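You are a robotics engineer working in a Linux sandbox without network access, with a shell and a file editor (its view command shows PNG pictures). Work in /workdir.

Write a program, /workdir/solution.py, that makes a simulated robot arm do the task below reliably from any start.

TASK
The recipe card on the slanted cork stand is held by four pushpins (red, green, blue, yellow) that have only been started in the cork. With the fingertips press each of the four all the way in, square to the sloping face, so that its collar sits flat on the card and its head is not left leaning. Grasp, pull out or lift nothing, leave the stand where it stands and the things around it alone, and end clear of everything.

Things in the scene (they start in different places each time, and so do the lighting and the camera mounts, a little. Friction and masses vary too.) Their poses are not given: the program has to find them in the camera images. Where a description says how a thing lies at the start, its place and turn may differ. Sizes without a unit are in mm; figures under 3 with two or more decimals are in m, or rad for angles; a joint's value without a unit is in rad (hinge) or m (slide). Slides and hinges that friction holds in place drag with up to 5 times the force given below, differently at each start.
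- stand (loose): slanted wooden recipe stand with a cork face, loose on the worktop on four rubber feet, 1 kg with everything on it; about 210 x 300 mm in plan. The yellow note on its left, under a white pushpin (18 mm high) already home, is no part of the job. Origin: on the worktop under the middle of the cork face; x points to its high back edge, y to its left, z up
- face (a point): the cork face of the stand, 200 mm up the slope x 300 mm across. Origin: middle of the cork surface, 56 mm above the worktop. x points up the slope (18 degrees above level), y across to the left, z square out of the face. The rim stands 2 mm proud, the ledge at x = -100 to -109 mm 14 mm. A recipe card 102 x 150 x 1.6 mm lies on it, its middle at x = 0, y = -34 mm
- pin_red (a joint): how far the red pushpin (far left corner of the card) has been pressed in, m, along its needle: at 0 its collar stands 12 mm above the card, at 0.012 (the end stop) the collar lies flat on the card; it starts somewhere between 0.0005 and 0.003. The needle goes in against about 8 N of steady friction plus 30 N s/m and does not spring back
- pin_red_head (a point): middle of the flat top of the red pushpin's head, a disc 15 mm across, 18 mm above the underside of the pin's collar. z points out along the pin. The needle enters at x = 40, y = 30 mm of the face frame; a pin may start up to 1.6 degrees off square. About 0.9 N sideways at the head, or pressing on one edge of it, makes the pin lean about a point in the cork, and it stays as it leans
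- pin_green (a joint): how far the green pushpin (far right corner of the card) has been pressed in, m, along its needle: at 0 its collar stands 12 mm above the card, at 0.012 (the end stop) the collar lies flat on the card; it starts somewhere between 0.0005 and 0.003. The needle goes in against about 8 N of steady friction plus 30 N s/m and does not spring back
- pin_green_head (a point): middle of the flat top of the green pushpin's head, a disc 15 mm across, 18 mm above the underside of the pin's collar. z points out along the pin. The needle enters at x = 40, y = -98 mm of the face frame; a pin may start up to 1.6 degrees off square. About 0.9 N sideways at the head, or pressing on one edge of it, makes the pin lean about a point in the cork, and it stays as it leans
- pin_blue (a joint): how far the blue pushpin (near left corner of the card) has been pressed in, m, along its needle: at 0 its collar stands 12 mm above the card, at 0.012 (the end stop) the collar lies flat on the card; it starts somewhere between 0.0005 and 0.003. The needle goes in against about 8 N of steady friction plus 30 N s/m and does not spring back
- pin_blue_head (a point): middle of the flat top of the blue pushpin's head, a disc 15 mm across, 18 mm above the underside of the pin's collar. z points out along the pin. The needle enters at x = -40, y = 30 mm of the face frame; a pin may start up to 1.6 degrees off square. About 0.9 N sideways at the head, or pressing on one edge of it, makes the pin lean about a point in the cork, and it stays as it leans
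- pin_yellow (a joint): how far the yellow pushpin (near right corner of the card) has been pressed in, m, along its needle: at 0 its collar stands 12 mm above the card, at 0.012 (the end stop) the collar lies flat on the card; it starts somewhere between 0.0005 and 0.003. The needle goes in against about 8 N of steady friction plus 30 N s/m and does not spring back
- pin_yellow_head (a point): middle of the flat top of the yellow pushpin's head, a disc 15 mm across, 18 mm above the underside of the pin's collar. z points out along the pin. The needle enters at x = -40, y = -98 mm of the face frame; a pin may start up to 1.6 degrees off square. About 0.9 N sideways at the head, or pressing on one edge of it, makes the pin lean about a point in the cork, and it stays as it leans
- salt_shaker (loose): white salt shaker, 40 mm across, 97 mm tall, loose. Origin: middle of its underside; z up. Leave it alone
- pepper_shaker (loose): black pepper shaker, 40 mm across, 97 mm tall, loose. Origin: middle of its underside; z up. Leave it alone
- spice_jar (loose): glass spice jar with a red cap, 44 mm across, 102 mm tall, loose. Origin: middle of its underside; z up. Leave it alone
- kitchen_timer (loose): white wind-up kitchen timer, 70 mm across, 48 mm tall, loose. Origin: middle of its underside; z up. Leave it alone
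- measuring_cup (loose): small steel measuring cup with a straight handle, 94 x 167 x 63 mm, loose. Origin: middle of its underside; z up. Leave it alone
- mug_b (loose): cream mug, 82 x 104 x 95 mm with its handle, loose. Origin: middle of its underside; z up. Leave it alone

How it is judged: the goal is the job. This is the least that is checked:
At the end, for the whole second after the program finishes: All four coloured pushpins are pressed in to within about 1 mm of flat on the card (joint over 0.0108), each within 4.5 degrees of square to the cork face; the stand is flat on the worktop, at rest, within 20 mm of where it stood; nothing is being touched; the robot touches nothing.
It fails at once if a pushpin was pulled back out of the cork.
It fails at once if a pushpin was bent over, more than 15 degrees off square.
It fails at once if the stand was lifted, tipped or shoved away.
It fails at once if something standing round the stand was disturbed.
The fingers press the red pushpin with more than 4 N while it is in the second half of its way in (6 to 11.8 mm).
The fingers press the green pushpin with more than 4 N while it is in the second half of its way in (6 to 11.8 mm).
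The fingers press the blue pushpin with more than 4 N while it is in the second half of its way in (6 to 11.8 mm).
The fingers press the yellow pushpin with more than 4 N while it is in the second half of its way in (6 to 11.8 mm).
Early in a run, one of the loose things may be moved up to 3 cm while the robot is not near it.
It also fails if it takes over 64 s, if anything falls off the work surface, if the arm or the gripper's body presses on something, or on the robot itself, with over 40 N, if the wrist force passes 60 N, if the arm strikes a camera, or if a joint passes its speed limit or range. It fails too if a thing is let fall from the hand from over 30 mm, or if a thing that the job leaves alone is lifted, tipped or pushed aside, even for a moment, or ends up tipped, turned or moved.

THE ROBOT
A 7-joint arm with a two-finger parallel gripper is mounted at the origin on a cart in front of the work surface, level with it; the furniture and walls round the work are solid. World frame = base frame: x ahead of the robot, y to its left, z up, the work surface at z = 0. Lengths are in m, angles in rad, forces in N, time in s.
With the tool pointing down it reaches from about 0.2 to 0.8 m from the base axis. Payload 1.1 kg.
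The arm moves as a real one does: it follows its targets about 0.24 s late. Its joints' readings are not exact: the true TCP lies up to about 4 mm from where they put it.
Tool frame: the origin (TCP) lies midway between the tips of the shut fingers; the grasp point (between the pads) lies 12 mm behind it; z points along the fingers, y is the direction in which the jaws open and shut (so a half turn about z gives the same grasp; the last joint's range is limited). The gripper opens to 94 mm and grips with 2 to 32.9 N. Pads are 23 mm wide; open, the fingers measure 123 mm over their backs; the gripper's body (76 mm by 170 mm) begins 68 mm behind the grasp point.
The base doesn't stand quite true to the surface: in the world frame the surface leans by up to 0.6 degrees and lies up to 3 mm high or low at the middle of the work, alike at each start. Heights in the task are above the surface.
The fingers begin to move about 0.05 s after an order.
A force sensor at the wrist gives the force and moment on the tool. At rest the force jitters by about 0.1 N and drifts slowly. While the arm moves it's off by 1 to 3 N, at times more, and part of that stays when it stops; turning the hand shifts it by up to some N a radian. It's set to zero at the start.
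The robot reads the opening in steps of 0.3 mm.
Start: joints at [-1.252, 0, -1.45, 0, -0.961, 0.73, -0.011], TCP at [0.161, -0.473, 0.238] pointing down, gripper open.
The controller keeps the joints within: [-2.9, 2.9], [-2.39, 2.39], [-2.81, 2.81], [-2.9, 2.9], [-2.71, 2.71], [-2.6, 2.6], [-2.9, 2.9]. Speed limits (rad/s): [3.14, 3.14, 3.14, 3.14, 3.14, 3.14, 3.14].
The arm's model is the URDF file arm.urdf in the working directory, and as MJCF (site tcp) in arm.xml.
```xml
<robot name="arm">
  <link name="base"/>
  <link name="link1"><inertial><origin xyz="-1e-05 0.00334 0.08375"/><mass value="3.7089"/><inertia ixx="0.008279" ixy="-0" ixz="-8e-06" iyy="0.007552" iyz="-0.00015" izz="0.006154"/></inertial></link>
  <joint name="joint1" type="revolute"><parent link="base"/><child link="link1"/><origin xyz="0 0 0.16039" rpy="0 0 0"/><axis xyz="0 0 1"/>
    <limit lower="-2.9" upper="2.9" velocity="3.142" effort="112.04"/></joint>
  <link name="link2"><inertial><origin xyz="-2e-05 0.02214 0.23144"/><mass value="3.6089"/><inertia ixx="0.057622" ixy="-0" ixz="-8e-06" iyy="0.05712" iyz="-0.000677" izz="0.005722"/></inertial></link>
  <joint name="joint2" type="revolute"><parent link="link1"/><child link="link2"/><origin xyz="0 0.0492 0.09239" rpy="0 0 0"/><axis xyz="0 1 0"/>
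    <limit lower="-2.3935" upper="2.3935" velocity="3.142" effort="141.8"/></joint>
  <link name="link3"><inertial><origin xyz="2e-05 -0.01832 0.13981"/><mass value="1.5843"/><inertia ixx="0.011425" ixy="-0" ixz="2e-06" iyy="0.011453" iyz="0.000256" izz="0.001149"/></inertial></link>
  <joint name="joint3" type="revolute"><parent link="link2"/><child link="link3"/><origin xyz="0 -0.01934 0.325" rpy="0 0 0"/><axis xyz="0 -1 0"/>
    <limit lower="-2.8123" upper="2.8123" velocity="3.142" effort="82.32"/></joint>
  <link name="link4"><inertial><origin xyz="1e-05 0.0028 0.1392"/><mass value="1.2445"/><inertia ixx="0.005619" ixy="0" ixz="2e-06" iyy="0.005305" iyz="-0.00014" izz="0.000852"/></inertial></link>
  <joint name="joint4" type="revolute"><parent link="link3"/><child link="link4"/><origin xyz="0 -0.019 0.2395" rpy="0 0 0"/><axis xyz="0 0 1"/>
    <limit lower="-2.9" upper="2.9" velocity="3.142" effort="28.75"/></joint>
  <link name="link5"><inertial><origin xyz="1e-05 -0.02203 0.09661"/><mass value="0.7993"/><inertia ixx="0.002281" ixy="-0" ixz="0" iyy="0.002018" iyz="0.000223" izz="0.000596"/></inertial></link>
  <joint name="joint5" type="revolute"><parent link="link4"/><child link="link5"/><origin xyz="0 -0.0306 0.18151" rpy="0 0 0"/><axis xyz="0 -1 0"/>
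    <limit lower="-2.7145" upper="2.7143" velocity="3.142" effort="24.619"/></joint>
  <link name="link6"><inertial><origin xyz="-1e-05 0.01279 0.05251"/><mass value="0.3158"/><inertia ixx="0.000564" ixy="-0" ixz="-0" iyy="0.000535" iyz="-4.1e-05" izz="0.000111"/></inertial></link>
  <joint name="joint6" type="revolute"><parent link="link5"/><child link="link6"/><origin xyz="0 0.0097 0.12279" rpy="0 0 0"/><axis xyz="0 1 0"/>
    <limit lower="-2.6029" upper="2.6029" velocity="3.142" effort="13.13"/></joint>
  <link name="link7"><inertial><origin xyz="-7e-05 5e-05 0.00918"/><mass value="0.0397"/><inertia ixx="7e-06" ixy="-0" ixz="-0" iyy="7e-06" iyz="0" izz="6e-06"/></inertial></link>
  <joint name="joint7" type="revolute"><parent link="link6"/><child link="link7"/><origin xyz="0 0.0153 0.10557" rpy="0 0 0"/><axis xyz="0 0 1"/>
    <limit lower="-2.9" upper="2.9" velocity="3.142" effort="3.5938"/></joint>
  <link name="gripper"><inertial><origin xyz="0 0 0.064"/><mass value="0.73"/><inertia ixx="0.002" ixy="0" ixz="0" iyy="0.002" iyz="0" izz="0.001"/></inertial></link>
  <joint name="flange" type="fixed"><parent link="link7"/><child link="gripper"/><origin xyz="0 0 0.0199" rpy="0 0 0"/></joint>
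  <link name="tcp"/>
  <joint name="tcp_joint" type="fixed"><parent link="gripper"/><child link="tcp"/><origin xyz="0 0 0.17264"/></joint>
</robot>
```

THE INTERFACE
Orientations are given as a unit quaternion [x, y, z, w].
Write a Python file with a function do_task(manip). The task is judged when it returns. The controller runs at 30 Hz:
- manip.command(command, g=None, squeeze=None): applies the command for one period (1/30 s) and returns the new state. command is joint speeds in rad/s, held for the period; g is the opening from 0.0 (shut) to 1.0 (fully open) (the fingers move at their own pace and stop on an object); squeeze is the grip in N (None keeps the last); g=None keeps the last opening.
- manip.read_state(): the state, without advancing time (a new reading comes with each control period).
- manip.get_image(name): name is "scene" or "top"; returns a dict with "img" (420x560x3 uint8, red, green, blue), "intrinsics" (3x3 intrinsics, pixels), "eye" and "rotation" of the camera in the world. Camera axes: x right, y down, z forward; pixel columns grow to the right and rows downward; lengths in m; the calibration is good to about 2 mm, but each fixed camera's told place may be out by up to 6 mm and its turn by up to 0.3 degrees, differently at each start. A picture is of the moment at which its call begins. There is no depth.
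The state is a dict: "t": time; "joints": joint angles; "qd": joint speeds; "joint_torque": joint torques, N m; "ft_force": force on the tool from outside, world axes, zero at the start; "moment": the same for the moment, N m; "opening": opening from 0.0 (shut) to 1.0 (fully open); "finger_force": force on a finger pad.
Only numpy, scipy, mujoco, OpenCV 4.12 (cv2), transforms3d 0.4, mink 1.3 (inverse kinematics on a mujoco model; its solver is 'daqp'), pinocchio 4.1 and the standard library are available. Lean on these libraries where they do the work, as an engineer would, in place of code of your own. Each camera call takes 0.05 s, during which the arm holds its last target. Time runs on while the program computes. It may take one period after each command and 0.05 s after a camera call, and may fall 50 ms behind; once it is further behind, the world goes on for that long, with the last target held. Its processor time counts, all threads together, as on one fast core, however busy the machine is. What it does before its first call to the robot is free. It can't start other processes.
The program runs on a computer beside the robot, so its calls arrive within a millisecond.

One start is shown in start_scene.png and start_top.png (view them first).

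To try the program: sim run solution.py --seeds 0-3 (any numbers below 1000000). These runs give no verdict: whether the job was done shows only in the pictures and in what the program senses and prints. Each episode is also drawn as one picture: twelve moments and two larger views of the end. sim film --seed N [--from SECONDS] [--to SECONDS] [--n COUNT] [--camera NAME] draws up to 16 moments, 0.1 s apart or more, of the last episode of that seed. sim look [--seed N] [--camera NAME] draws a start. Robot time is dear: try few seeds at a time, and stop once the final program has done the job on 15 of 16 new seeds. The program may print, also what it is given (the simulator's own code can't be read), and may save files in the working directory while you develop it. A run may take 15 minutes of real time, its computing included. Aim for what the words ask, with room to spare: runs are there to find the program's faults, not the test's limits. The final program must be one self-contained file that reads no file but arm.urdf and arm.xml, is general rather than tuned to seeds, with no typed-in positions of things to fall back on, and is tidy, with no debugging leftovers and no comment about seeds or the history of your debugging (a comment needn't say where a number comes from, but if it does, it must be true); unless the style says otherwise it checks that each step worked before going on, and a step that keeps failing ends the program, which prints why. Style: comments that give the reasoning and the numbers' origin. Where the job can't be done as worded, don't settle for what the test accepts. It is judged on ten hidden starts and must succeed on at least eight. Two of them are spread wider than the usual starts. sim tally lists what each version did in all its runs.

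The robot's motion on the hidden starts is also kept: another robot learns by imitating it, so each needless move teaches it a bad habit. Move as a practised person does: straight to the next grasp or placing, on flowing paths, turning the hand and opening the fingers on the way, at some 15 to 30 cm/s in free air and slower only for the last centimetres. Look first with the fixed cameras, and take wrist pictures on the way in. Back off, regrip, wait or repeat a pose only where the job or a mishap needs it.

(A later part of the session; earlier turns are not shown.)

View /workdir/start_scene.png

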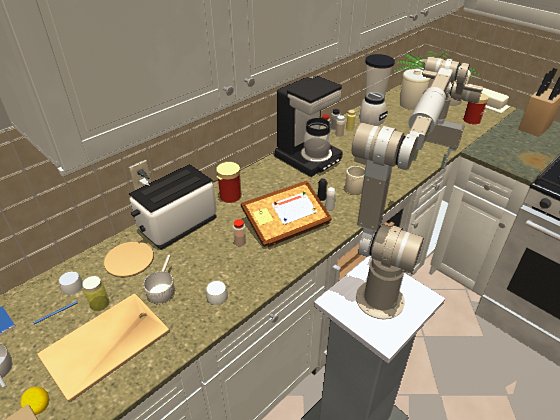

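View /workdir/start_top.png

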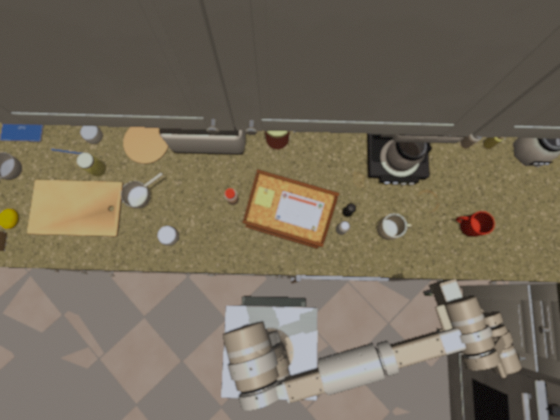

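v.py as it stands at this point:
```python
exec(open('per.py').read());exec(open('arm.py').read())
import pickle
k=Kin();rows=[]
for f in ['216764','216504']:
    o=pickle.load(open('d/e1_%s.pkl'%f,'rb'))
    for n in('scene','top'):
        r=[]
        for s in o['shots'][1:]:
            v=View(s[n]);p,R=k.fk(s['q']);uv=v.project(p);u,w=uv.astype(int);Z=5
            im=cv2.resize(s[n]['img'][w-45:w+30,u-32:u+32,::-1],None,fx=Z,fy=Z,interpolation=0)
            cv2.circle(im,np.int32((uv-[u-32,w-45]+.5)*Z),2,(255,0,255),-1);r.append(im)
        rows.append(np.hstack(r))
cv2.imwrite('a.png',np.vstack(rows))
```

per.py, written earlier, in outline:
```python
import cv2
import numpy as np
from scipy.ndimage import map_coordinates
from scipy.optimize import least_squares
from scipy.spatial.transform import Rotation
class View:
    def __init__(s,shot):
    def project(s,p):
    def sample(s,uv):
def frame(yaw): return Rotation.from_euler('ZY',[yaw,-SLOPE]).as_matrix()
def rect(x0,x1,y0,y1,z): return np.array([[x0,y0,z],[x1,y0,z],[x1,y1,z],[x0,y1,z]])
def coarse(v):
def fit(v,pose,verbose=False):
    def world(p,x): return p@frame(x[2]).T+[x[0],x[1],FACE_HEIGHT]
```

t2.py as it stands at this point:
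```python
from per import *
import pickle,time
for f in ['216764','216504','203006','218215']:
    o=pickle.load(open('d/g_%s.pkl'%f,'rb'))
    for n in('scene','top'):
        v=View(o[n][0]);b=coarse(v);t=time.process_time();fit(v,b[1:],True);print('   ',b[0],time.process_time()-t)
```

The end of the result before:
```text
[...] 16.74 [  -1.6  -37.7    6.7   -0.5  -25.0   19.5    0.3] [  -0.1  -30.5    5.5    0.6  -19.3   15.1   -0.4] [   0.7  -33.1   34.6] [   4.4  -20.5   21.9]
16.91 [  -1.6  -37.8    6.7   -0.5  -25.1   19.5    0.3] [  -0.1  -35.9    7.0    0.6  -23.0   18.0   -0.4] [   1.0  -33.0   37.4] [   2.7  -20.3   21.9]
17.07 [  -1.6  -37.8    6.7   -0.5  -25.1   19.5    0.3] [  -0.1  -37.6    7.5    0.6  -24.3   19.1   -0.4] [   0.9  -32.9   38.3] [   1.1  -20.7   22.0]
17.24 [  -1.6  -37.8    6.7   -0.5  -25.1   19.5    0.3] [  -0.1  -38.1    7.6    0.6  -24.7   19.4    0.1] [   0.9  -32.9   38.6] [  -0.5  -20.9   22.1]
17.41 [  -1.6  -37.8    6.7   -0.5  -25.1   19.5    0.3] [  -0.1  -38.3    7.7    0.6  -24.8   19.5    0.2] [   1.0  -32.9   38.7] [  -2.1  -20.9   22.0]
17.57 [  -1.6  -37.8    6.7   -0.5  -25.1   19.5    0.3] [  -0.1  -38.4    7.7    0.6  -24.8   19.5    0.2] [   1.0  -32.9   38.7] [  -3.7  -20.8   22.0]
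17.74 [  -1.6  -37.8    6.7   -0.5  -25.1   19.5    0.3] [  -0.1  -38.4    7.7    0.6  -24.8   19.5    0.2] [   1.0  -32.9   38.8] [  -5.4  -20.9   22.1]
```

```bash
cd /workdir; cat per.py arm.py > e2.py; cat >> e2.py <<'E'
import pickle
def do_task(m):
    a=Arm(m);shots=[]
    def snap(): shots.append(dict(q=a.s['joints'],scene=m.get_image('scene'),top=m.get_image('top')))
    snap();v=View(shots[0]['top']);x=fit(v,coarse(v)[1:]);F=frame(x[2]);O=np.r_[x[:2],.056];R=F@np.diag([-1,1,-1])
    rz=lambda d:R@Rotation.from_euler('z',d,degrees=True).as_matrix()
    a.move(O+F@[-.04,-.1,.16],rz(-60),2.5)
    a.move(O+F@[-.02,.06,.05],rz(-150),1.5)
    for d in range(-150,151,20):
        a.move(a.p,rz(d),.4);a.hold(.8);snap()
    pickle.dump(dict(shots=shots,log=a.log,F=F,O=O),open('d/e2_%d.pkl'%(v.eye[0]*1e6),'wb'))
E
sim run e2.py --seeds 3
cat > v.py <<'E'
exec(open('per.py').read());exec(open('arm.py').read())
import pickle
k=Kin()
o=pickle.load(open('d/e2_218215.pkl','rb'))
for n,fn in(('scene','a.png'),('top','b.png')):
    r=[]
    for s in o['shots'][1:]:
        v=View(s[n]);p,R=k.fk(s['q']);uv=v.project(p-R[:,2]*.09);u,w=uv.astype(int);Z=5
        im=cv2.resize(s[n]['img'][w-38:w+38,u-42:u+42,::-1],None,fx=Z,fy=Z,interpolation=0)
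        for P in[[0,0,0]]+[[x,y,-.08] for x in(-.038,.038) for y in(-.085,.085)]:
            cv2.circle(im,np.int32((v.project(p+R@P)-[u-42,w-38]+.5)*Z),2,(255,0,255),-1)
        r.append(im)
    cv2.imwrite(fn,np.vstack([np.hstack(r[i:i+4]) for i in range(0,16,4)]))
E
python3 v.py
```

View /workdir/a.png

View /workdir/b.png

```text
seed 3: ran (26.5 s, 0.3 s of it while the program computed)
  peaks (forces smoothed over 0.04 s; joint_speed as a share of its limit): {'wrist_N': 0.51, 'joint_speed': 0.31}
seed 3 drawn, picture: /workdir/pics/film_7_3.png
1 run
```

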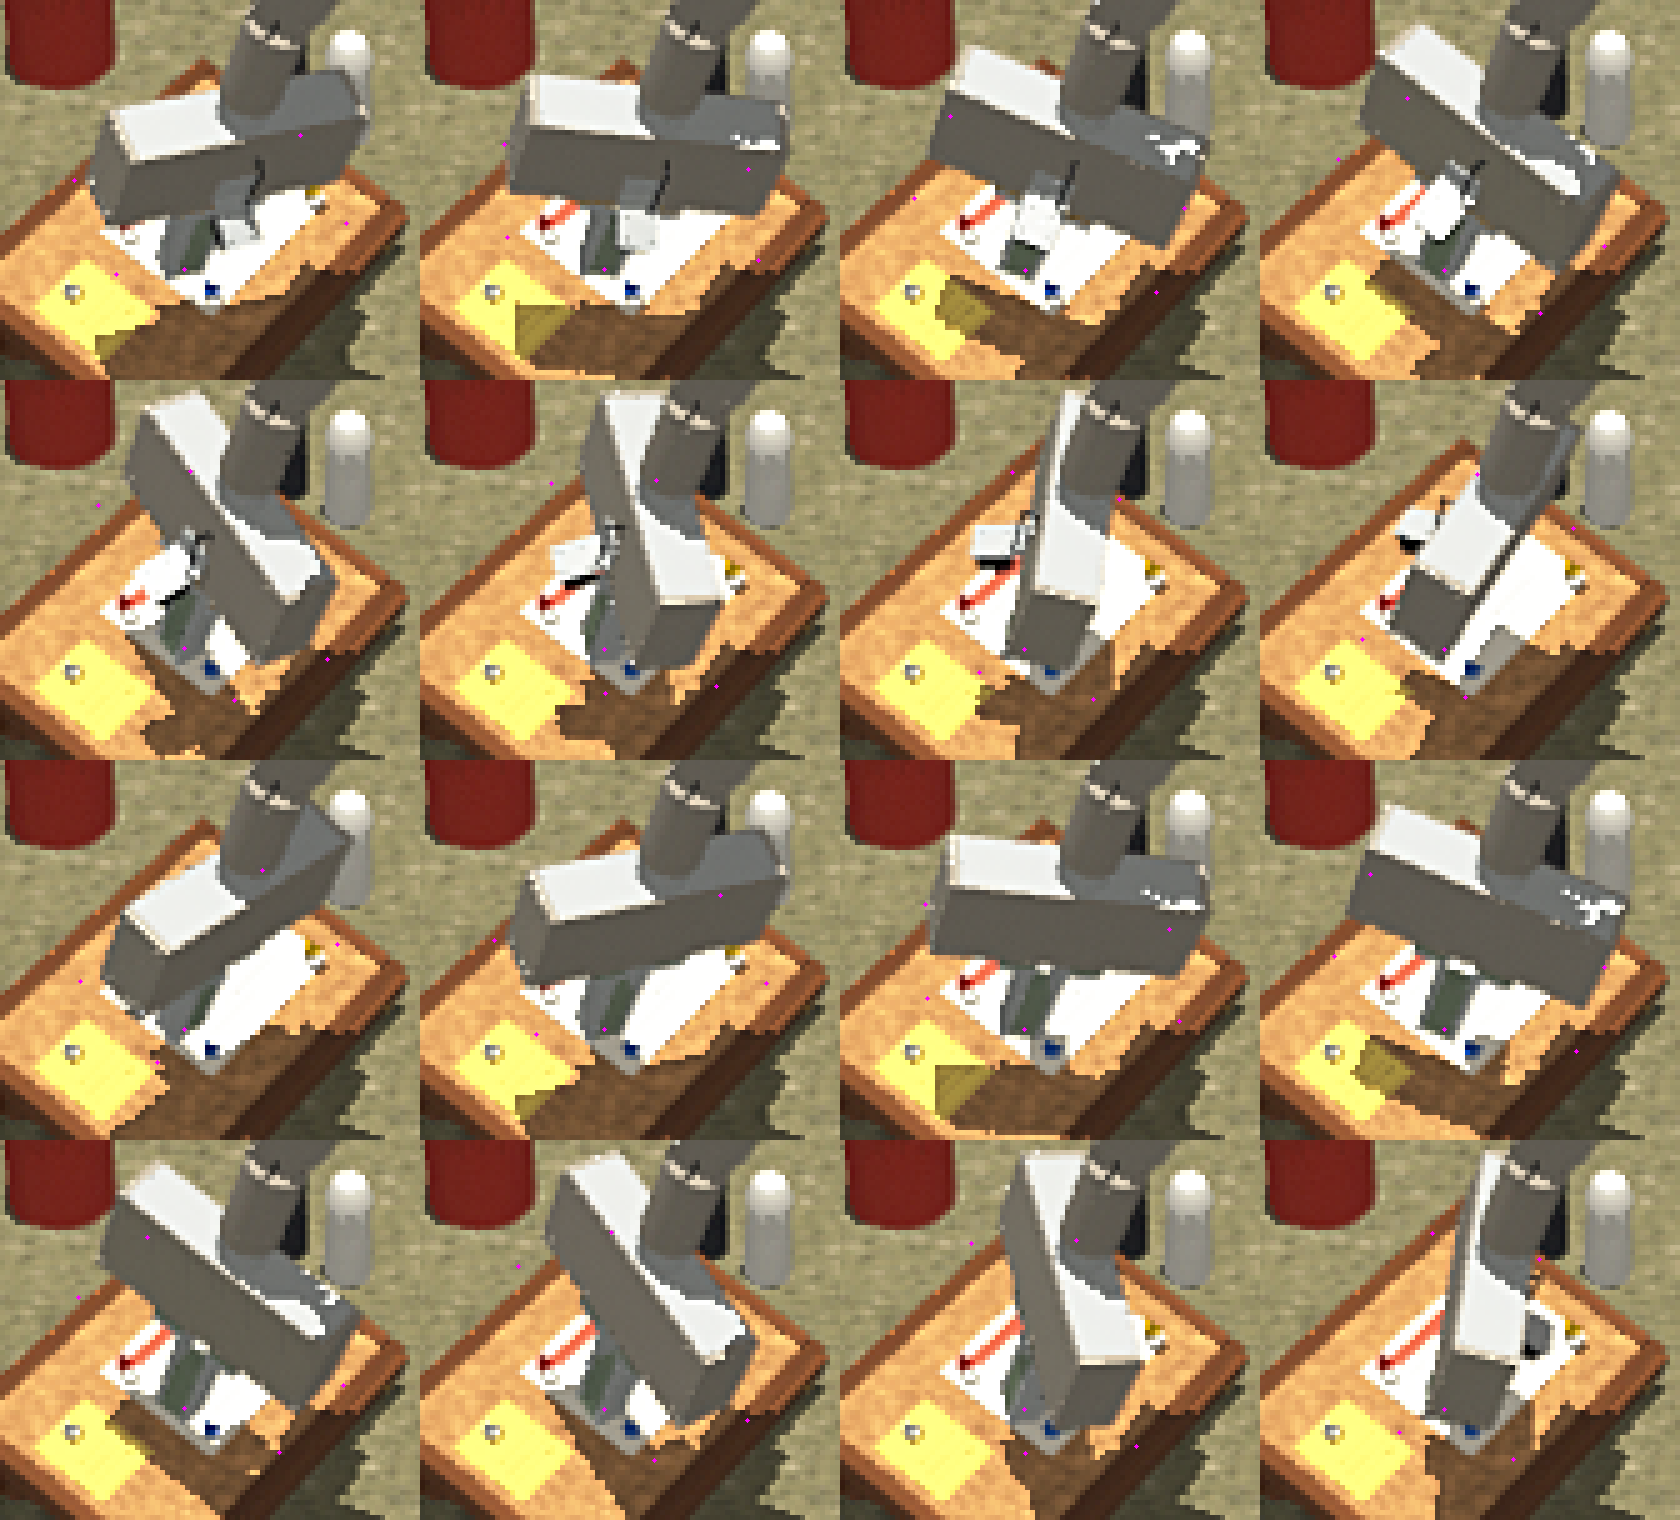

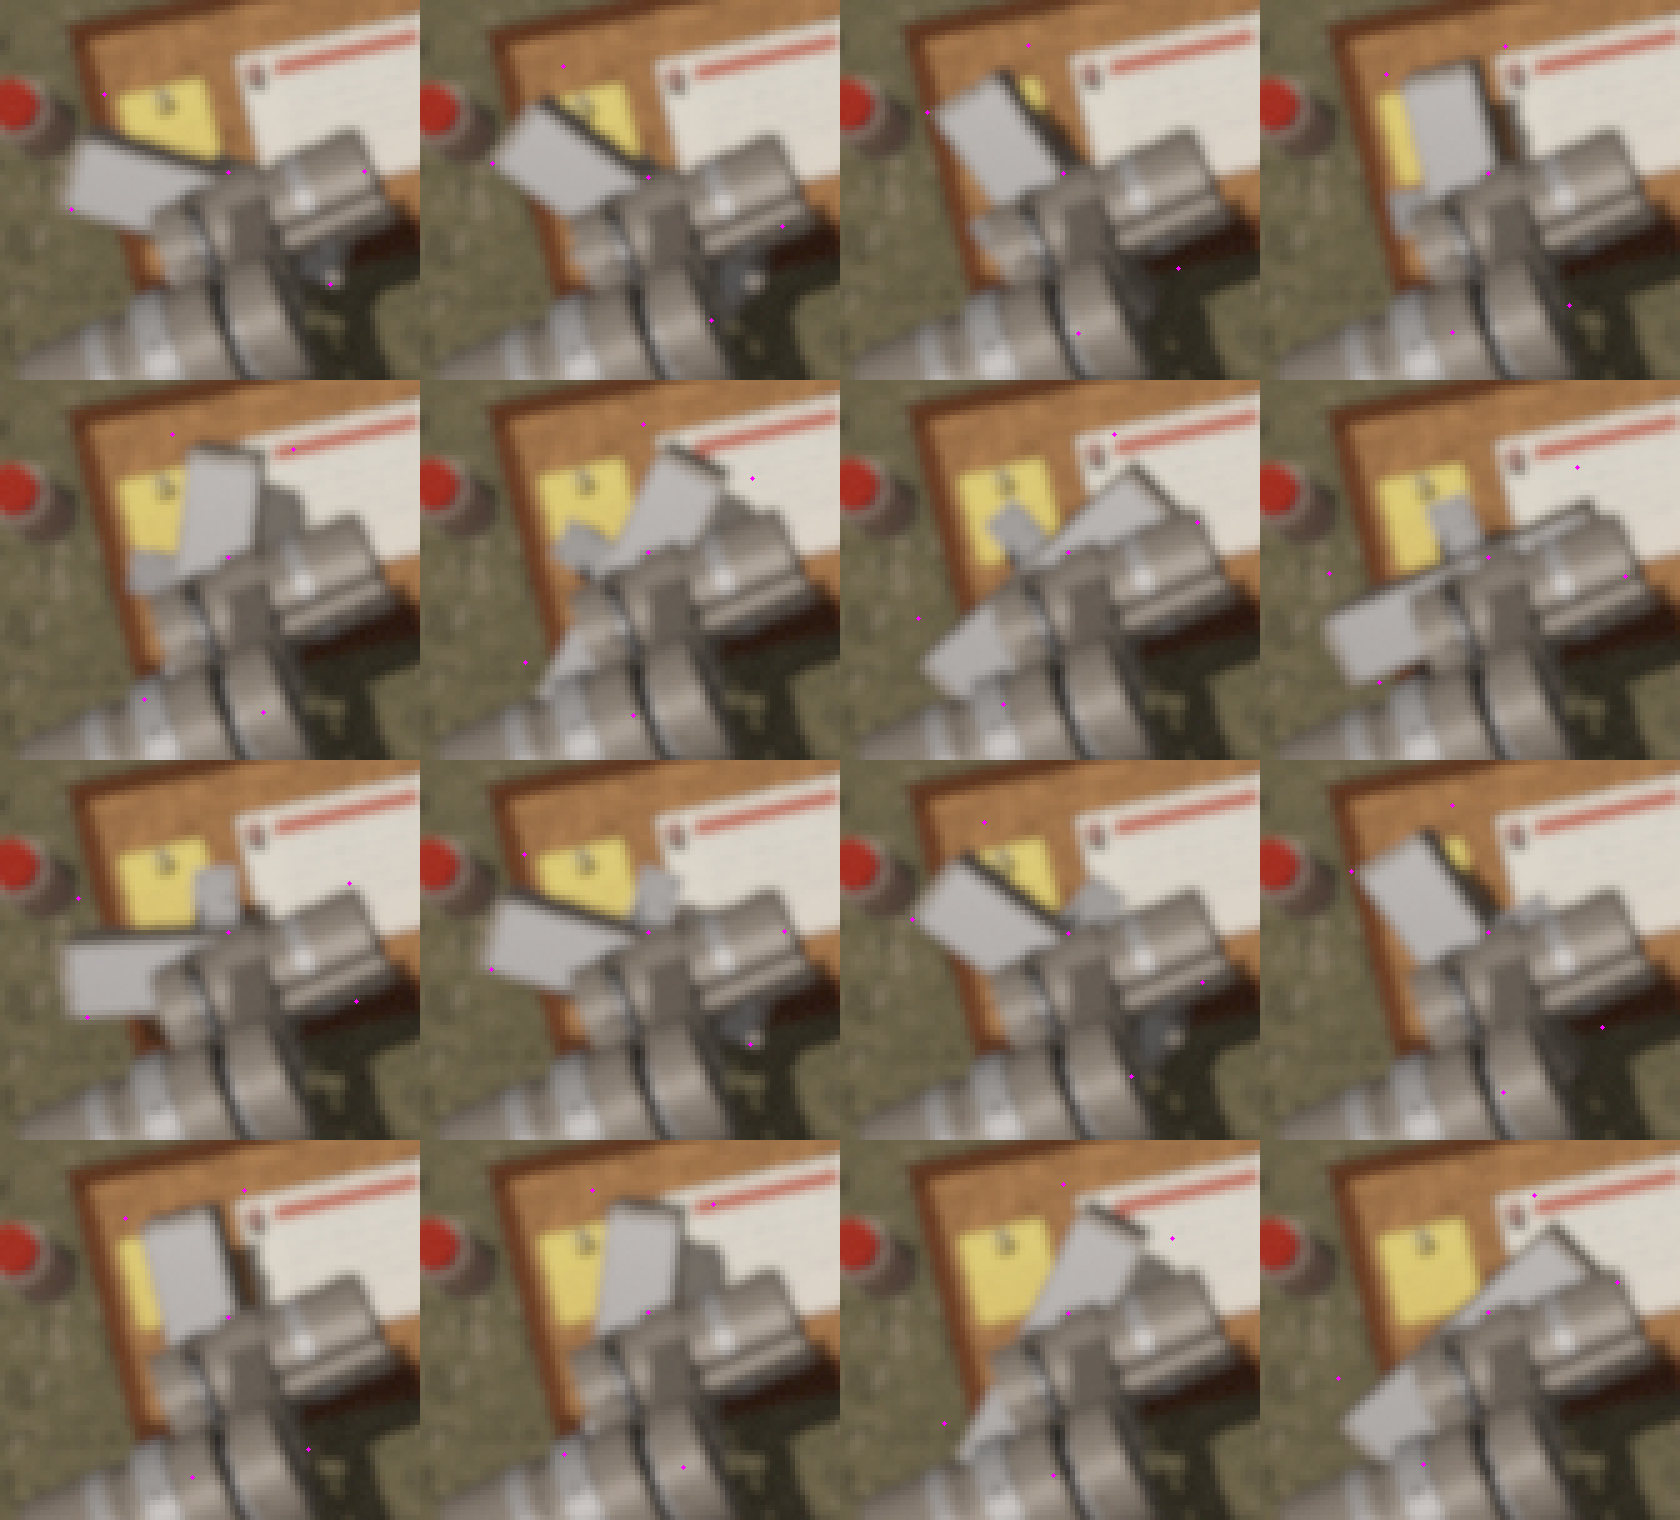

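```bash
cd /workdir; cat > hand.py <<'E'
import itertools
def body_edges(v,p,R,dims):
    hx,hy,z0,z1=dims
    half=np.array([hx,hy,(z1-z0)/2]);c=p-R[:,2]*(z0+z1)/2;eye=(v.eye-c)@R
    P=[];D=[]
    for a,b,al in((0,1,2),(0,2,1),(1,2,0)):
        for sa,sb in itertools.product((-1,1),repeat=2):
            if sa*eye[a]>half[a] or sb*eye[b]>half[b]:
                n=(14,56,20)[al];e=np.zeros((n,3));e[:,a]=sa;e[:,b]=sb;e[:,al]=np.linspace(-1,1,n)*(1-.004/half[al])
                uv=v.project(c+(e*half)@R.T);d=np.gradient(uv,axis=0);P.append(uv);D.append(d)
    P=np.vstack(P);D=np.vstack(D);w=np.linalg.norm(D,axis=1)
    return P,D/w[:,None],w
def grads(v,sig=.7):
    g=cv2.GaussianBlur(v.img,(0,0),sig)
    v.gx=cv2.Sobel(g,-1,1,0,ksize=1)/2;v.gy=cv2.Sobel(g,-1,0,1,ksize=1)/2
def score(v,P,D,w,sh):
    uv=(P+sh[:,None]).astype(np.float32)
    gx,gy=(cv2.remap(g,uv,None,cv2.INTER_CUBIC) for g in(v.gx,v.gy))
    ac=np.linalg.norm(gx*D[:,1:]-gy*D[:,:1],axis=-1);al=np.linalg.norm(gx*D[:,:1]+gy*D[:,1:],axis=-1)
    return np.sqrt(np.clip(ac-al,0,None))@w/w.sum()
def find(v,p,R,dims):
    E=body_edges(v,p,R,dims);best=np.zeros(2)
    for st,n in((1,7),(.25,3),(.06,3)):
        sh=best+st*np.mgrid[-n:n+1,-n:n+1].reshape(2,-1).T;s=score(v,*E,sh);best=sh[s.argmax()]
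        if st==1: second=s[np.linalg.norm(sh-best,axis=1)>2.1].max()
    return best,s.max(),second
E
cat per.py arm.py hand.py > t4.py; cat >> t4.py <<'E'
import pickle
from scipy.optimize import minimize
np.set_printoptions(precision=2,suppress=True,linewidth=150)
k=Kin()
def load(f):
    o=pickle.load(open(f,'rb'));S=[]
    for s in o['shots'][1:]:
        V=[View(s[n]) for n in('scene','top')];grads(V[0]);grads(V[1],.3);S.append((V,*k.fk(s['q'])))
    return S
S=load('d/e2_218215.pkl')
def cost(x,cams=(0,1)): return -sum(score(V[j],*body_edges(V[j],p,R,x[:4]/300),x[None,4+2*j:6+2*j])[0] for V,p,R in S for j in cams)
best=None
for z1 in(.135,.145,.155):
    d=np.array([.022,.085,.08,z1]);x=np.r_[d*300,np.median([np.r_[find(V[0],p,R,d)[0],find(V[1],p,R,d)[0]] for V,p,R in S],0)]
    r=minimize(lambda y:cost(np.r_[y[:2],24,y[2:]]),np.delete(x,2),method='Powell');x=np.r_[r.x[:2],24,r.x[2:]];print(r.fun,x[:4]/.3,x[4:])
    if best is None or r.fun<best[0]:best=(r.fun,x)
d=best[1][:4]/300
for cams in((0,),(1,)):
    r=minimize(lambda y:cost(np.r_[y[:2],24,y[2:]],cams),np.delete(best[1],2),method='Powell');print(cams,r.x[:3]/.3,r.x[3:])
ims=[]
for SS in(S,load('d/e1_216764.pkl'),load('d/e1_216504.pkl')):
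    print()
    for i,(V,p,R) in enumerate(SS):
        f=[find(v,p,R,d) for v in V];print(np.hstack(f[0]),np.hstack(f[1]))
        if (SS is S and i in(5,7,8,9,10,11)) or (SS is not S and i==1):
          for v,ff in zip(V,f):
            u,w=v.project(p-R[:,2]*.09).astype(int);Z=5
            im=cv2.resize(v.img[w-38:w+38,u-42:u+42,::-1],None,fx=Z,fy=Z,interpolation=0)
            for uv in np.vstack([body_edges(v,p,R,d)[0],v.project(p+rect(-.0115,.0115,-.01,.01,0)@R.T)])+ff[0]: cv2.circle(im,np.int32((uv-[u-42,w-38]+.5)*Z),1,(255,0,255),-1)
            ims.append(im)
cv2.imwrite('a.png',np.vstack([np.hstack(ims[i:i+4]) for i in range(0,16,4)]))
E
python3 t4.py
```

View /workdir/a.png

```text
-151.1015646738929 [ 21.1   85.39  80.   151.13] [ 0.48 -4.9  -0.05  0.93]
-151.0853303541148 [ 21.24  85.51  80.   150.82] [ 0.54 -4.92  0.01  1.03]
-151.10551044722624 [ 21.2   85.04  80.   153.13] [ 0.34 -4.6  -0.03  0.86]
(0,) [ 21.18  85.04 153.13] [ 0.34 -4.6  -0.03  0.86]
(1,) [ 21.68  86.56 140.27] [ 0.34 -4.6  -0.28  1.45]

[ 0.44 -4.63  5.52  4.13] [0.69 0.94 3.8  3.47]
[ 0.44 -4.44  5.86  4.93] [-0.13  0.81  3.76  3.36]
[ 0.43 -4.63  6.05  4.98] [-0.19  0.44  3.4   2.86]
[ 0.38 -4.56  5.97  5.01] [1.31 0.5  3.01 2.99]
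[ 0.31 -4.75  6.11  4.74] [-0.56  2.69  2.86  2.82]
[ 0.56 -4.87  5.35  4.21] [0.19 0.62 3.56 3.09]
[ 0.38 -4.81  5.73  4.87] [0.44 1.19 4.12 3.76]
[ 0.44 -4.5   6.9   5.86] [0.25 1.   4.24 4.1 ]
[ 0.31 -4.68  6.34  4.84] [3.07 0.93 3.28 3.27]
[ 0.37 -4.56  5.63  4.87] [0.5  1.12 3.79 3.44]
[ 0.38 -4.56  5.62  4.68] [-0.31  0.56  3.85  3.4 ]
[ 0.19 -4.56  6.07  4.86] [-0.06  0.75  3.36  2.82]
[ 0.37 -4.56  5.91  4.95] [1.38 0.81 2.97 2.92]
[ 0.25 -4.56  6.09  4.98] [-0.75  2.69  2.99  2.91]
[ 0.38 -4.75  5.41  4.25] [0.12 0.57 3.91 3.42]
[ 0.31 -4.75  6.27  5.43] [0.13 0.81 4.39 3.85]

[ 3.06 -2.31  5.33  4.05] [-0.93 -0.5   4.54  4.4 ]
[ 2.5  -2.    5.32  4.18] [-0.56 -0.81  3.64  3.35]
[ 2.56 -2.    5.27  4.43] [-1.75 -0.88  3.89  3.75]
[ 2.38 -2.12  5.43  4.07] [-3.19 -0.94  3.3   3.22]
[ 2.31 -2.    5.36  4.22] [-0.31 -0.81  3.32  3.06]
[ 2.37 -1.81  5.32  4.12] [-1.31 -1.06  3.17  2.9 ]

[ 0.31 -3.44  5.62  4.57] [-2.56  2.56  4.72  4.49]
[ 0.12 -3.31  6.16  5.22] [-2.62  2.06  3.78  3.58]
[ 0.   -3.    6.61  5.4 ] [-2.81  2.31  4.31  4.11]
[ 0.5  -3.06  5.13  4.29] [-4.25 -0.31  2.9   2.58]
[ 0.   -3.    6.33  5.24] [-3.19  1.06  3.51  3.27]
[-0.06 -3.12  6.38  5.16] [-3.    0.81  3.31  3.08]
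[ WARN:0@35.095] global loadsave.cpp:1063 imwrite_ Unsupported depth image for selected encoder is fallbacked to CV_8U.
```

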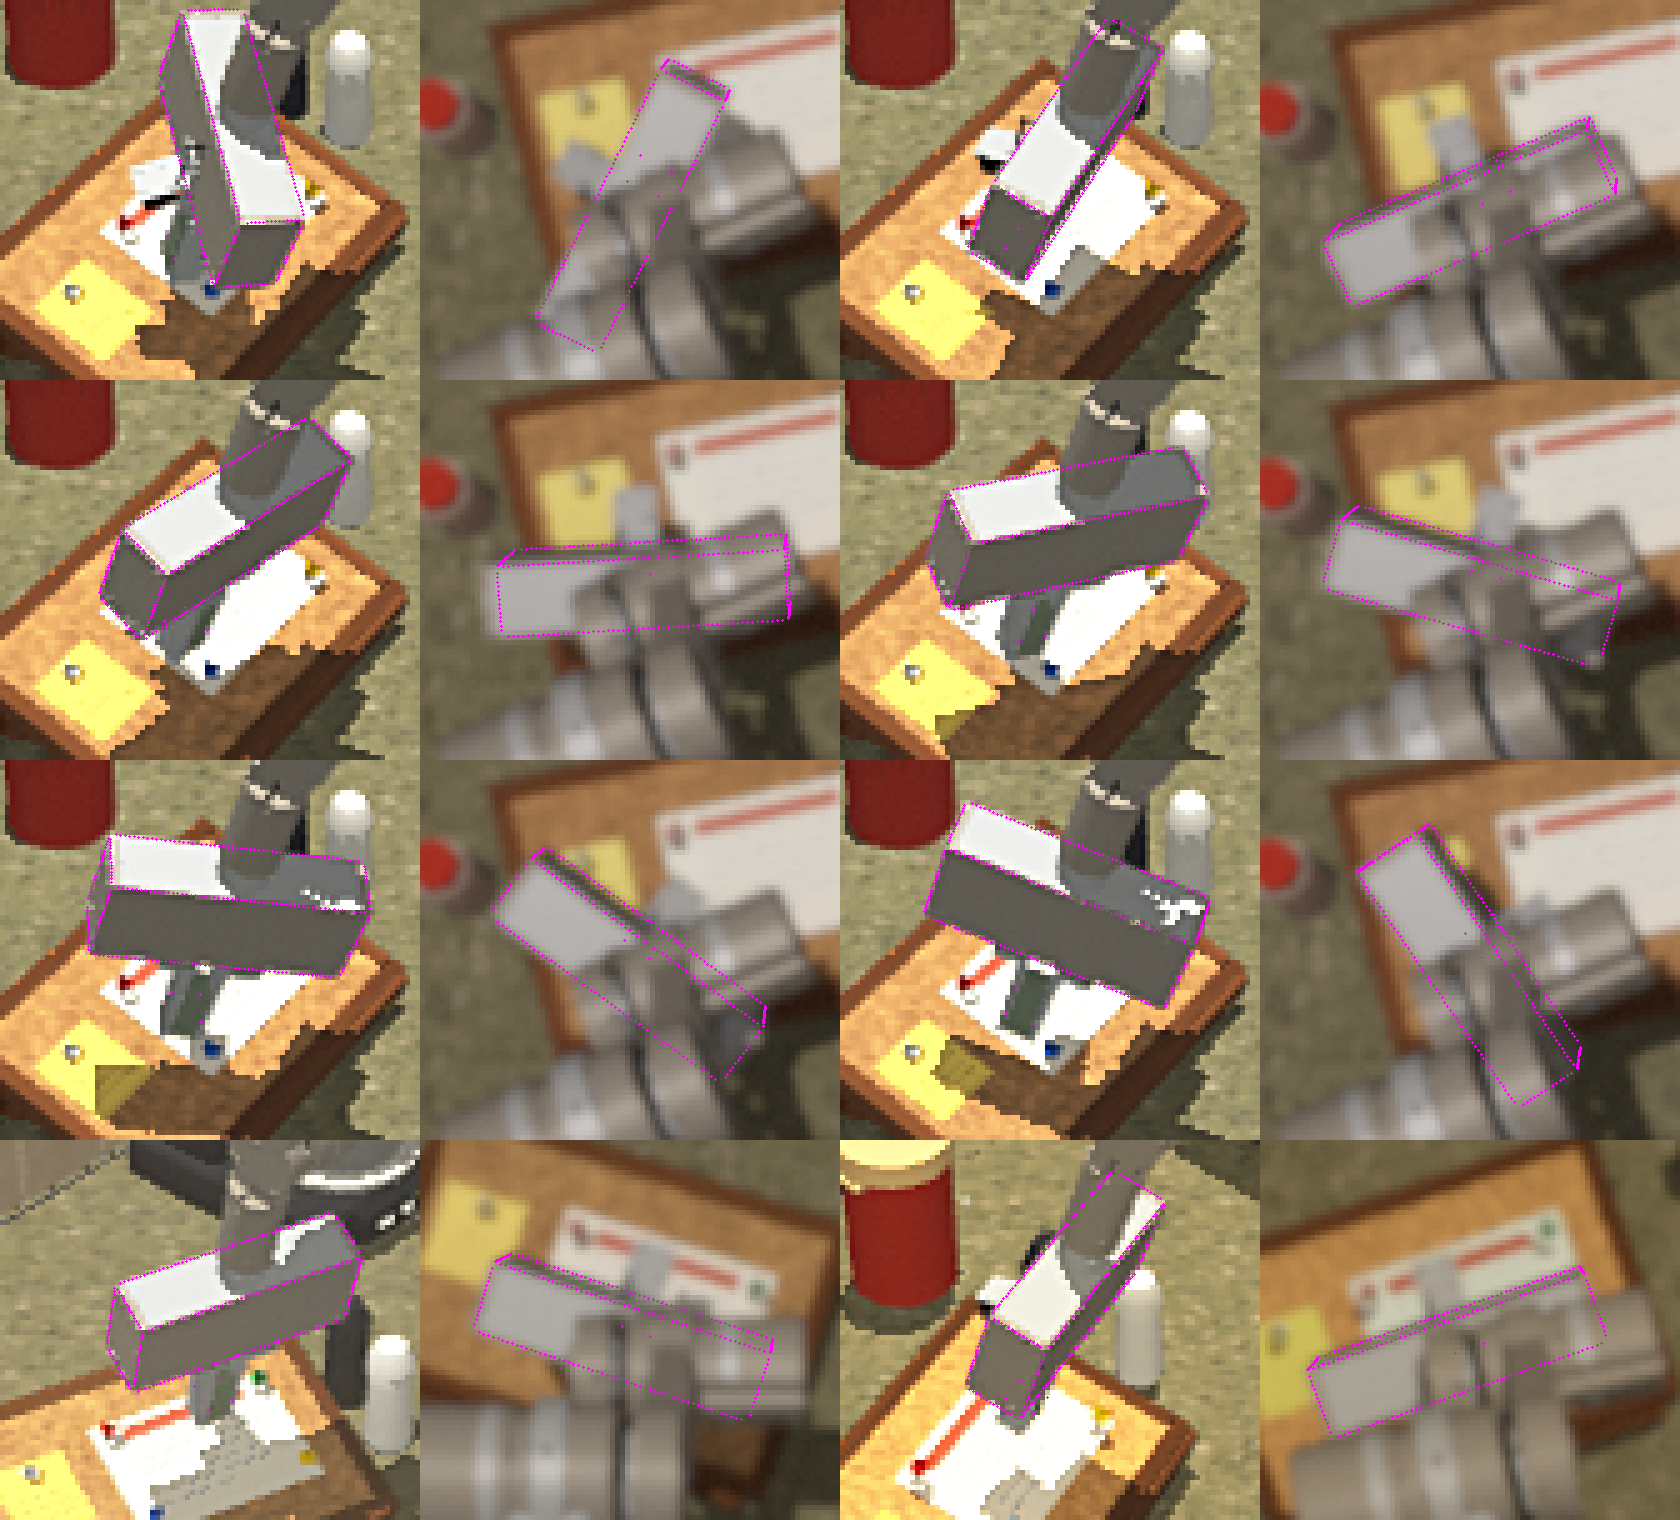

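```bash
cd /workdir; python3 - <<'E'
s=open('hand.py').read()
s=s.replace("P=[];D=[]","P=[];D=[];X=[]").replace("P.append(uv);","P.append(uv);X.append(c+(e*half)@R.T);")
s=s.replace("    return P,D/w[:,None],w","""    ray=np.vstack(X)-v.eye;L=np.linalg.norm(ray,axis=1);ray/=L[:,None];C=v.balls[:,:3]-v.eye;t=ray@C.T
    ok=~(((C**2).sum(1)-t**2<v.balls[:,3]**2)&(t<L[:,None])).any(1)
    return P[ok],(D/w[:,None])[ok],w[ok]""")
s+='''
def balls(k):
    d=k.c.data;B=[]
    for name,a,b,r in(('link7',(0,0,.02),(0,0,-.1),.024),('link6',(0,-.06,0),(0,.035,0),.038),('link5',(0,-.04,0),(0,.09,0),.044),('link5',(0,-.03,0),(0,-.03,.12),.03)):
        bd=d.body(name);B+=[np.r_[bd.xpos+bd.xmat.reshape(3,3)@x,r] for x in np.linspace(a,b,9)]
    return np.array(B)
'''
open('hand.py','w').write(s)
t=open('t4.py').read();t=t[t.index('import pickle'):]
t=t.replace("S.append((V,*k.fk(s['q'])))","S.append((V,*k.fk(s['q'])));V[0].balls=V[1].balls=balls(k)").replace(",24,",",30,").replace("(.135,.145,.155)","(.1726,)").replace(".085,.08,",".085,.1,")
open('t4b.py','w').write(t)
E
cat per.py arm.py hand.py t4b.py > t4.py; python3 t4.py
```

View /workdir/a.png

```text
-191.74548268610386 [ 20.82  84.32 100.   170.65] [-1.03 -1.19  0.75  0.22]
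(0,) [ 20.82  84.38 170.92] [-1.05 -1.2   0.75  0.22]
(1,) [ 20.82  84.3  160.37] [-1.03 -1.19  0.42  0.3 ]

[-1.   -1.31  5.94  4.63] [0.56 0.   6.22 5.79]
[-0.94 -1.12  6.23  4.75] [ 0.13 -0.19  6.83  6.4 ]
[-0.88 -1.31  6.41  5.15] [0.63 0.   5.52 4.84]
[-0.88 -1.    6.31  5.28] [0.81 0.88 5.12 4.48]
[-1.   -1.31  6.56  5.11] [0.06 2.18 4.85 4.54]
[-0.94 -1.37  5.75  4.08] [0.81 0.25 5.7  4.87]
[-1.06 -1.25  6.29  4.89] [0.94 0.5  5.81 4.82]
[-1.06 -1.    8.07  6.64] [1.06 0.19 4.7  4.27]
[-1.12 -1.13  6.93  5.29] [1.5  0.   5.35 5.06]
[-1.   -1.19  6.04  4.65] [1.32 0.19 6.25 5.93]
[-1.   -1.19  5.97  4.52] [ 0.38 -0.12  6.94  6.01]
[-1.13 -1.44  6.45  5.01] [ 0.62 -0.13  5.61  4.79]
[-0.94 -1.12  6.28  5.22] [0.88 1.06 5.04 4.41]
[-1.   -1.31  6.49  5.12] [0.07 2.18 5.04 4.62]
[-1.06 -1.25  5.81  4.31] [0.75 0.19 5.84 5.1 ]
[-1.25 -1.13  7.03  5.87] [0.81 0.44 5.89 5.  ]

[2.06 1.19 5.64 4.01] [-0.56 -1.75  5.5   5.19]
[1.81 1.13 5.62 4.42] [ 0.62 -1.25  5.86  5.27]
[1.87 1.19 5.62 4.61] [-0.13 -1.44  5.87  5.36]
[1.75 0.94 5.82 4.52] [-1.75 -3.94  4.48  4.44]
[1.57 1.12 5.78 4.56] [ 0.32 -1.31  5.72  5.16]
[1.75 1.19 5.66 4.56] [ 0.13 -1.31  5.67  4.76]

[-1.44  0.69  6.08  4.95] [-2.75  1.62  5.4   4.88]
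[-1.19  0.25  6.91  5.55] [-2.5   1.44  5.39  4.89]
[-1.37  0.62  7.46  6.42] [-2.81  1.5   5.92  5.46]
[-0.88  0.56  5.5   4.71] [-2.12  3.44  4.55  4.35]
[-1.31  0.37  7.11  5.87] [-2.68  1.5   5.35  4.92]
[-1.44  0.44  7.26  5.86] [-2.57  1.44  5.26  4.89]
[ WARN:0@16.448] global loadsave.cpp:1063 imwrite_ Unsupported depth image for selected encoder is fallbacked to CV_8U.
```

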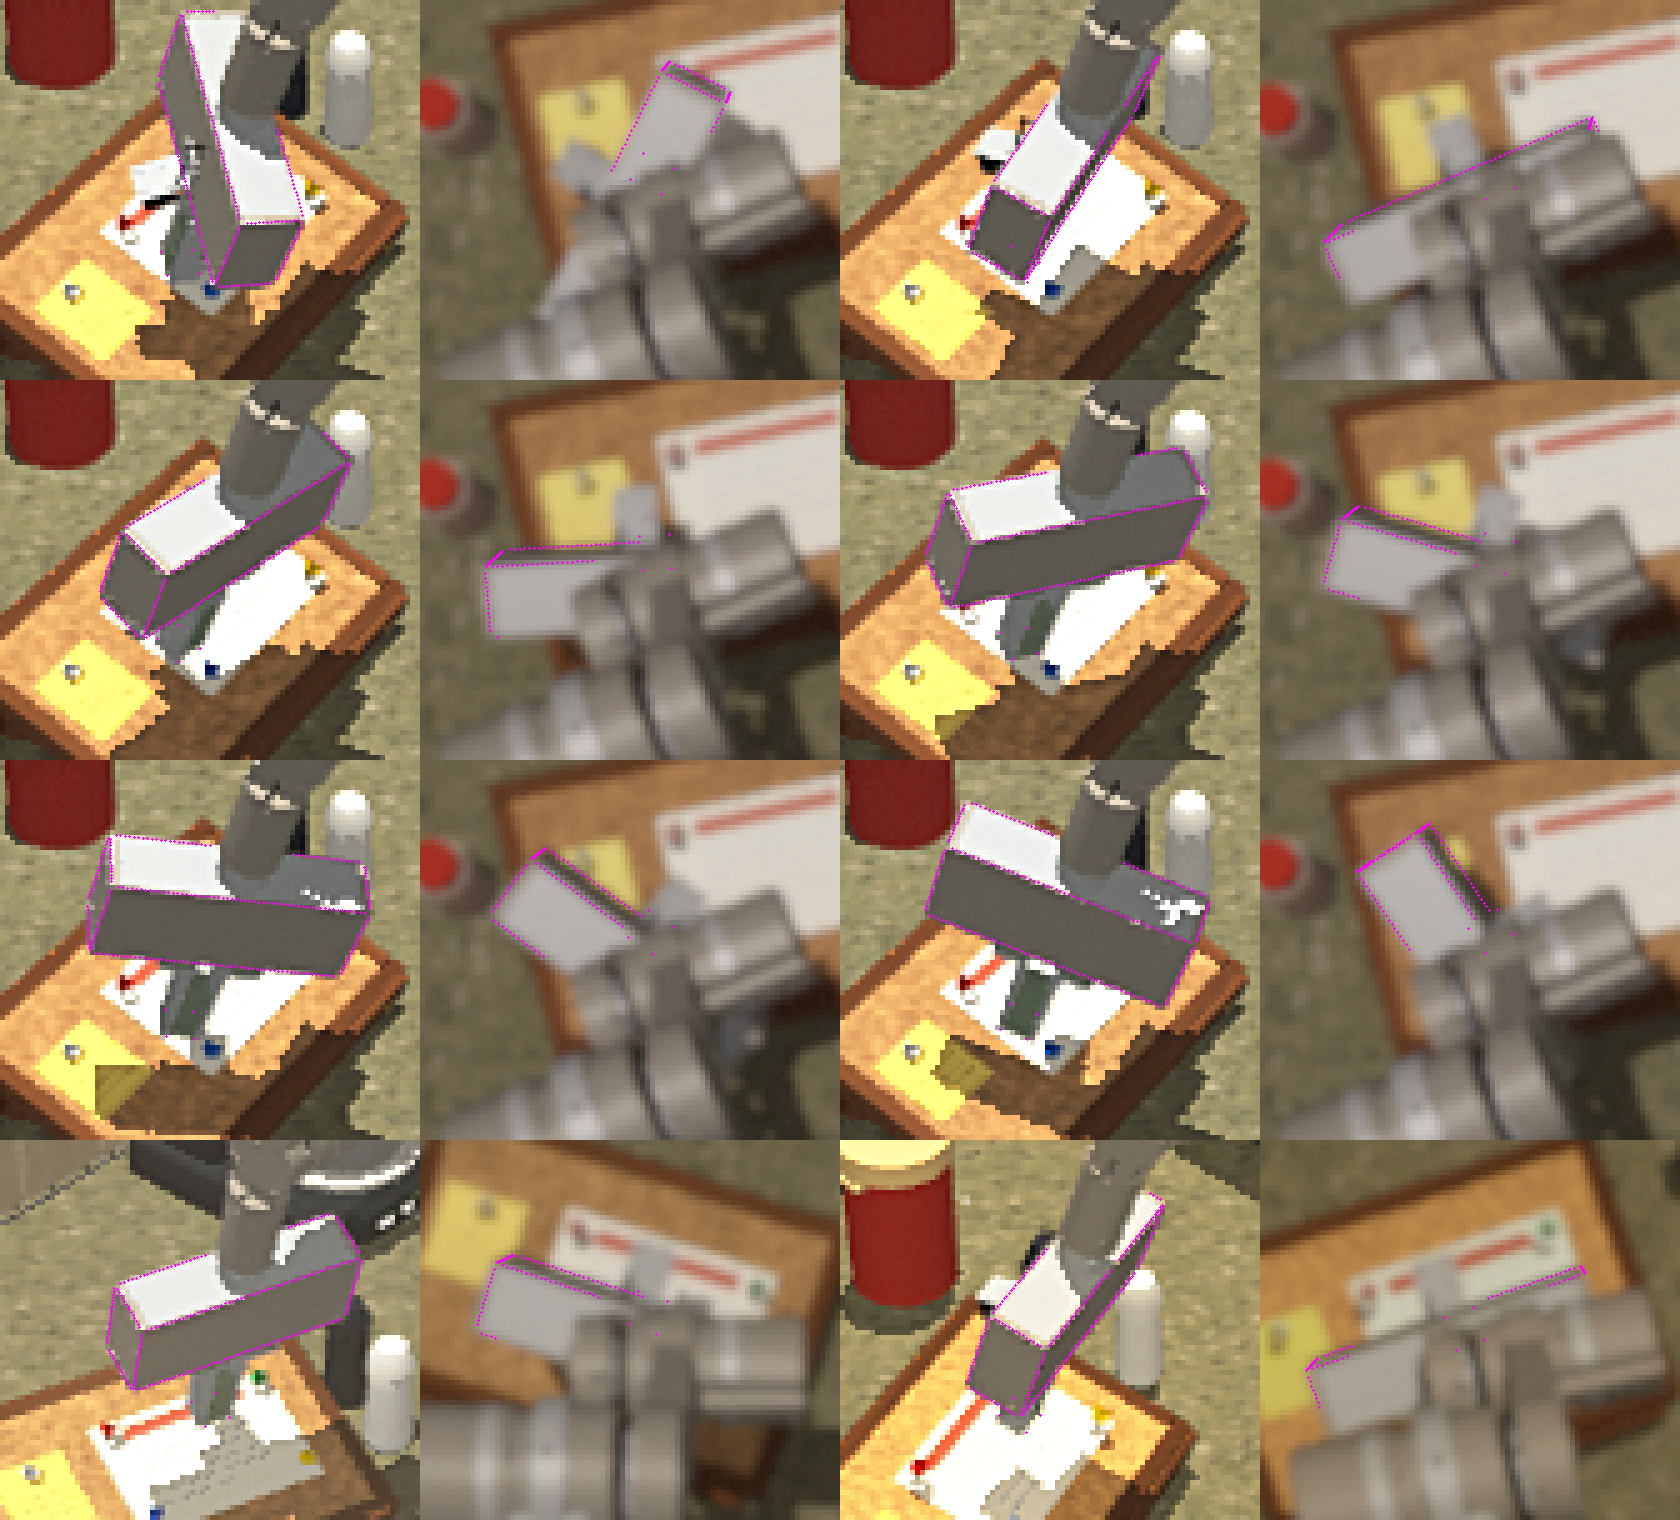

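```bash
cd /workdir; cat > t2.py <<'E'
from per import *
import pickle,time
np.set_printoptions(suppress=True)
for g in(1,2.2):
  for n in('scene','top'):
    print(g,n)
    for f in ['216504','203006','218215']:
        o=pickle.load(open('d/g_%s.pkl'%f,'rb'))
        v=View(o[n][0]);x=fit(v,coarse(v)[1:]);v.img=(v.img/255)**g*255;fit(v,x,True)
E
python3 t2.py; sed -i 's/    g=cv2.GaussianBlur(v.img,/    g=cv2.GaussianBlur(v.img if sig>.5 else (v.img\/255)**2.2*255,/' t4.py; python3 t4.py
```

```text
1 scene
[492.24 159.83  18.8    0.46  -2.74] 0.517617887661827 0.9837662337662337
[488.63  -2.93 -12.6    0.37  -3.32] 0.5269665266999922 0.9788961038961039
[489.62 107.28  12.78   0.98  -2.8 ] 0.5088793607204067 0.9821428571428571
1 top
[486.92 161.91  18.67   1.7   -1.18] 0.3282058417794644 0.9918831168831169
[501.18 -15.84 -12.45   2.13  -1.07] 0.29112521091994065 0.9935064935064936
[483.87 104.11  12.6    2.18  -1.71] 0.3976166427821509 0.9886363636363636
2.2 scene
[492.2  159.82  18.79   0.13  -2.99] 0.5680110196441942 0.9756493506493507
[488.63  -2.99 -12.6    0.02  -3.65] 0.554333190385138 0.9853896103896104
[489.59 107.21  12.77   0.71  -3.01] 0.4860555196576689 0.9805194805194806
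2.2 top
[487.07 161.95  18.7    0.76  -2.05] 0.32172060964364835 0.9918831168831169
[501.32 -15.8  -12.43   1.2   -1.86] 0.3166306993299266 0.9935064935064936
[484.05 104.13  12.61   1.15  -2.33] 0.39294357818406633 0.9902597402597403
-192.7801757028272 [ 20.68  84.17 100.   170.58] [-1.03 -1.18  0.88  0.19]
(0,) [ 20.91  84.3  170.87] [-1.04 -1.19  0.88  0.19]
(1,) [ 20.14  83.59 168.5 ] [-1.03 -1.18  0.78  0.04]

[-1.   -1.31  5.91  4.62] [1.44 0.19 6.35 5.93]
[-0.88 -1.06  6.22  4.75] [0.69 0.   6.8  5.98]
[-0.81 -1.31  6.39  5.13] [0.88 0.19 5.39 4.95]
[-0.88 -0.94  6.29  5.23] [0.81 1.62 5.07 4.43]
[-1.   -1.25  6.56  5.12] [0.13 2.13 5.11 4.78]
[-1.   -1.31  5.75  4.11] [0.87 0.25 5.95 5.11]
[-1.06 -1.19  6.28  4.89] [1.   0.44 6.16 5.19]
[-1.   -1.06  8.08  6.69] [1.06 0.   4.71 4.45]
[-1.18 -1.13  6.91  5.27] [2.31 0.   5.43 4.84]
[-1.   -1.19  6.02  4.63] [1.93 0.37 6.38 6.07]
[-1.   -1.13  5.96  4.52] [ 0.57 -0.12  6.9   6.1 ]
[-1.13 -1.44  6.44  5.03] [0.69 0.   5.49 4.9 ]
[-0.94 -1.06  6.28  5.17] [1.   1.56 5.02 4.55]
[-1.   -1.25  6.49  5.13] [0.13 2.12 5.29 4.84]
[-1.12 -1.31  5.82  4.31] [0.81 0.19 6.1  5.35]
[-1.25 -1.07  7.04  5.9 ] [0.88 0.37 6.21 5.24]

[2.06 1.19 5.64 3.99] [-0.19 -1.69  5.16  4.92]
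[1.81 1.19 5.6  4.4 ] [ 0.63 -1.31  6.04  5.47]
[1.87 1.19 5.6  4.59] [ 0.13 -1.43  5.78  5.54]
[1.69 0.94 5.81 4.5 ] [-3.    0.25  4.8   4.69]
[1.57 1.12 5.77 4.55] [ 0.31 -1.38  5.97  5.45]
[1.69 1.19 5.64 4.54] [ 0.13 -1.37  5.91  5.48]

[-1.38  0.63  6.06  4.97] [-2.81  1.56  5.09  4.63]
[-1.13  0.32  6.88  5.59] [-2.87  1.44  5.69  5.19]
[-1.37  0.62  7.47  6.46] [-2.63  1.19  6.06  5.47]
[-0.94  0.56  5.49  4.69] [-0.94  2.81  4.63  4.59]
[-1.31  0.44  7.11  5.92] [-2.88  1.44  5.66  4.83]
[-1.44  0.5   7.27  5.93] [-2.93  1.43  5.61  5.17]
[ WARN:0@17.664] global loadsave.cpp:1063 imwrite_ Unsupported depth image for selected encoder is fallbacked to CV_8U.
```

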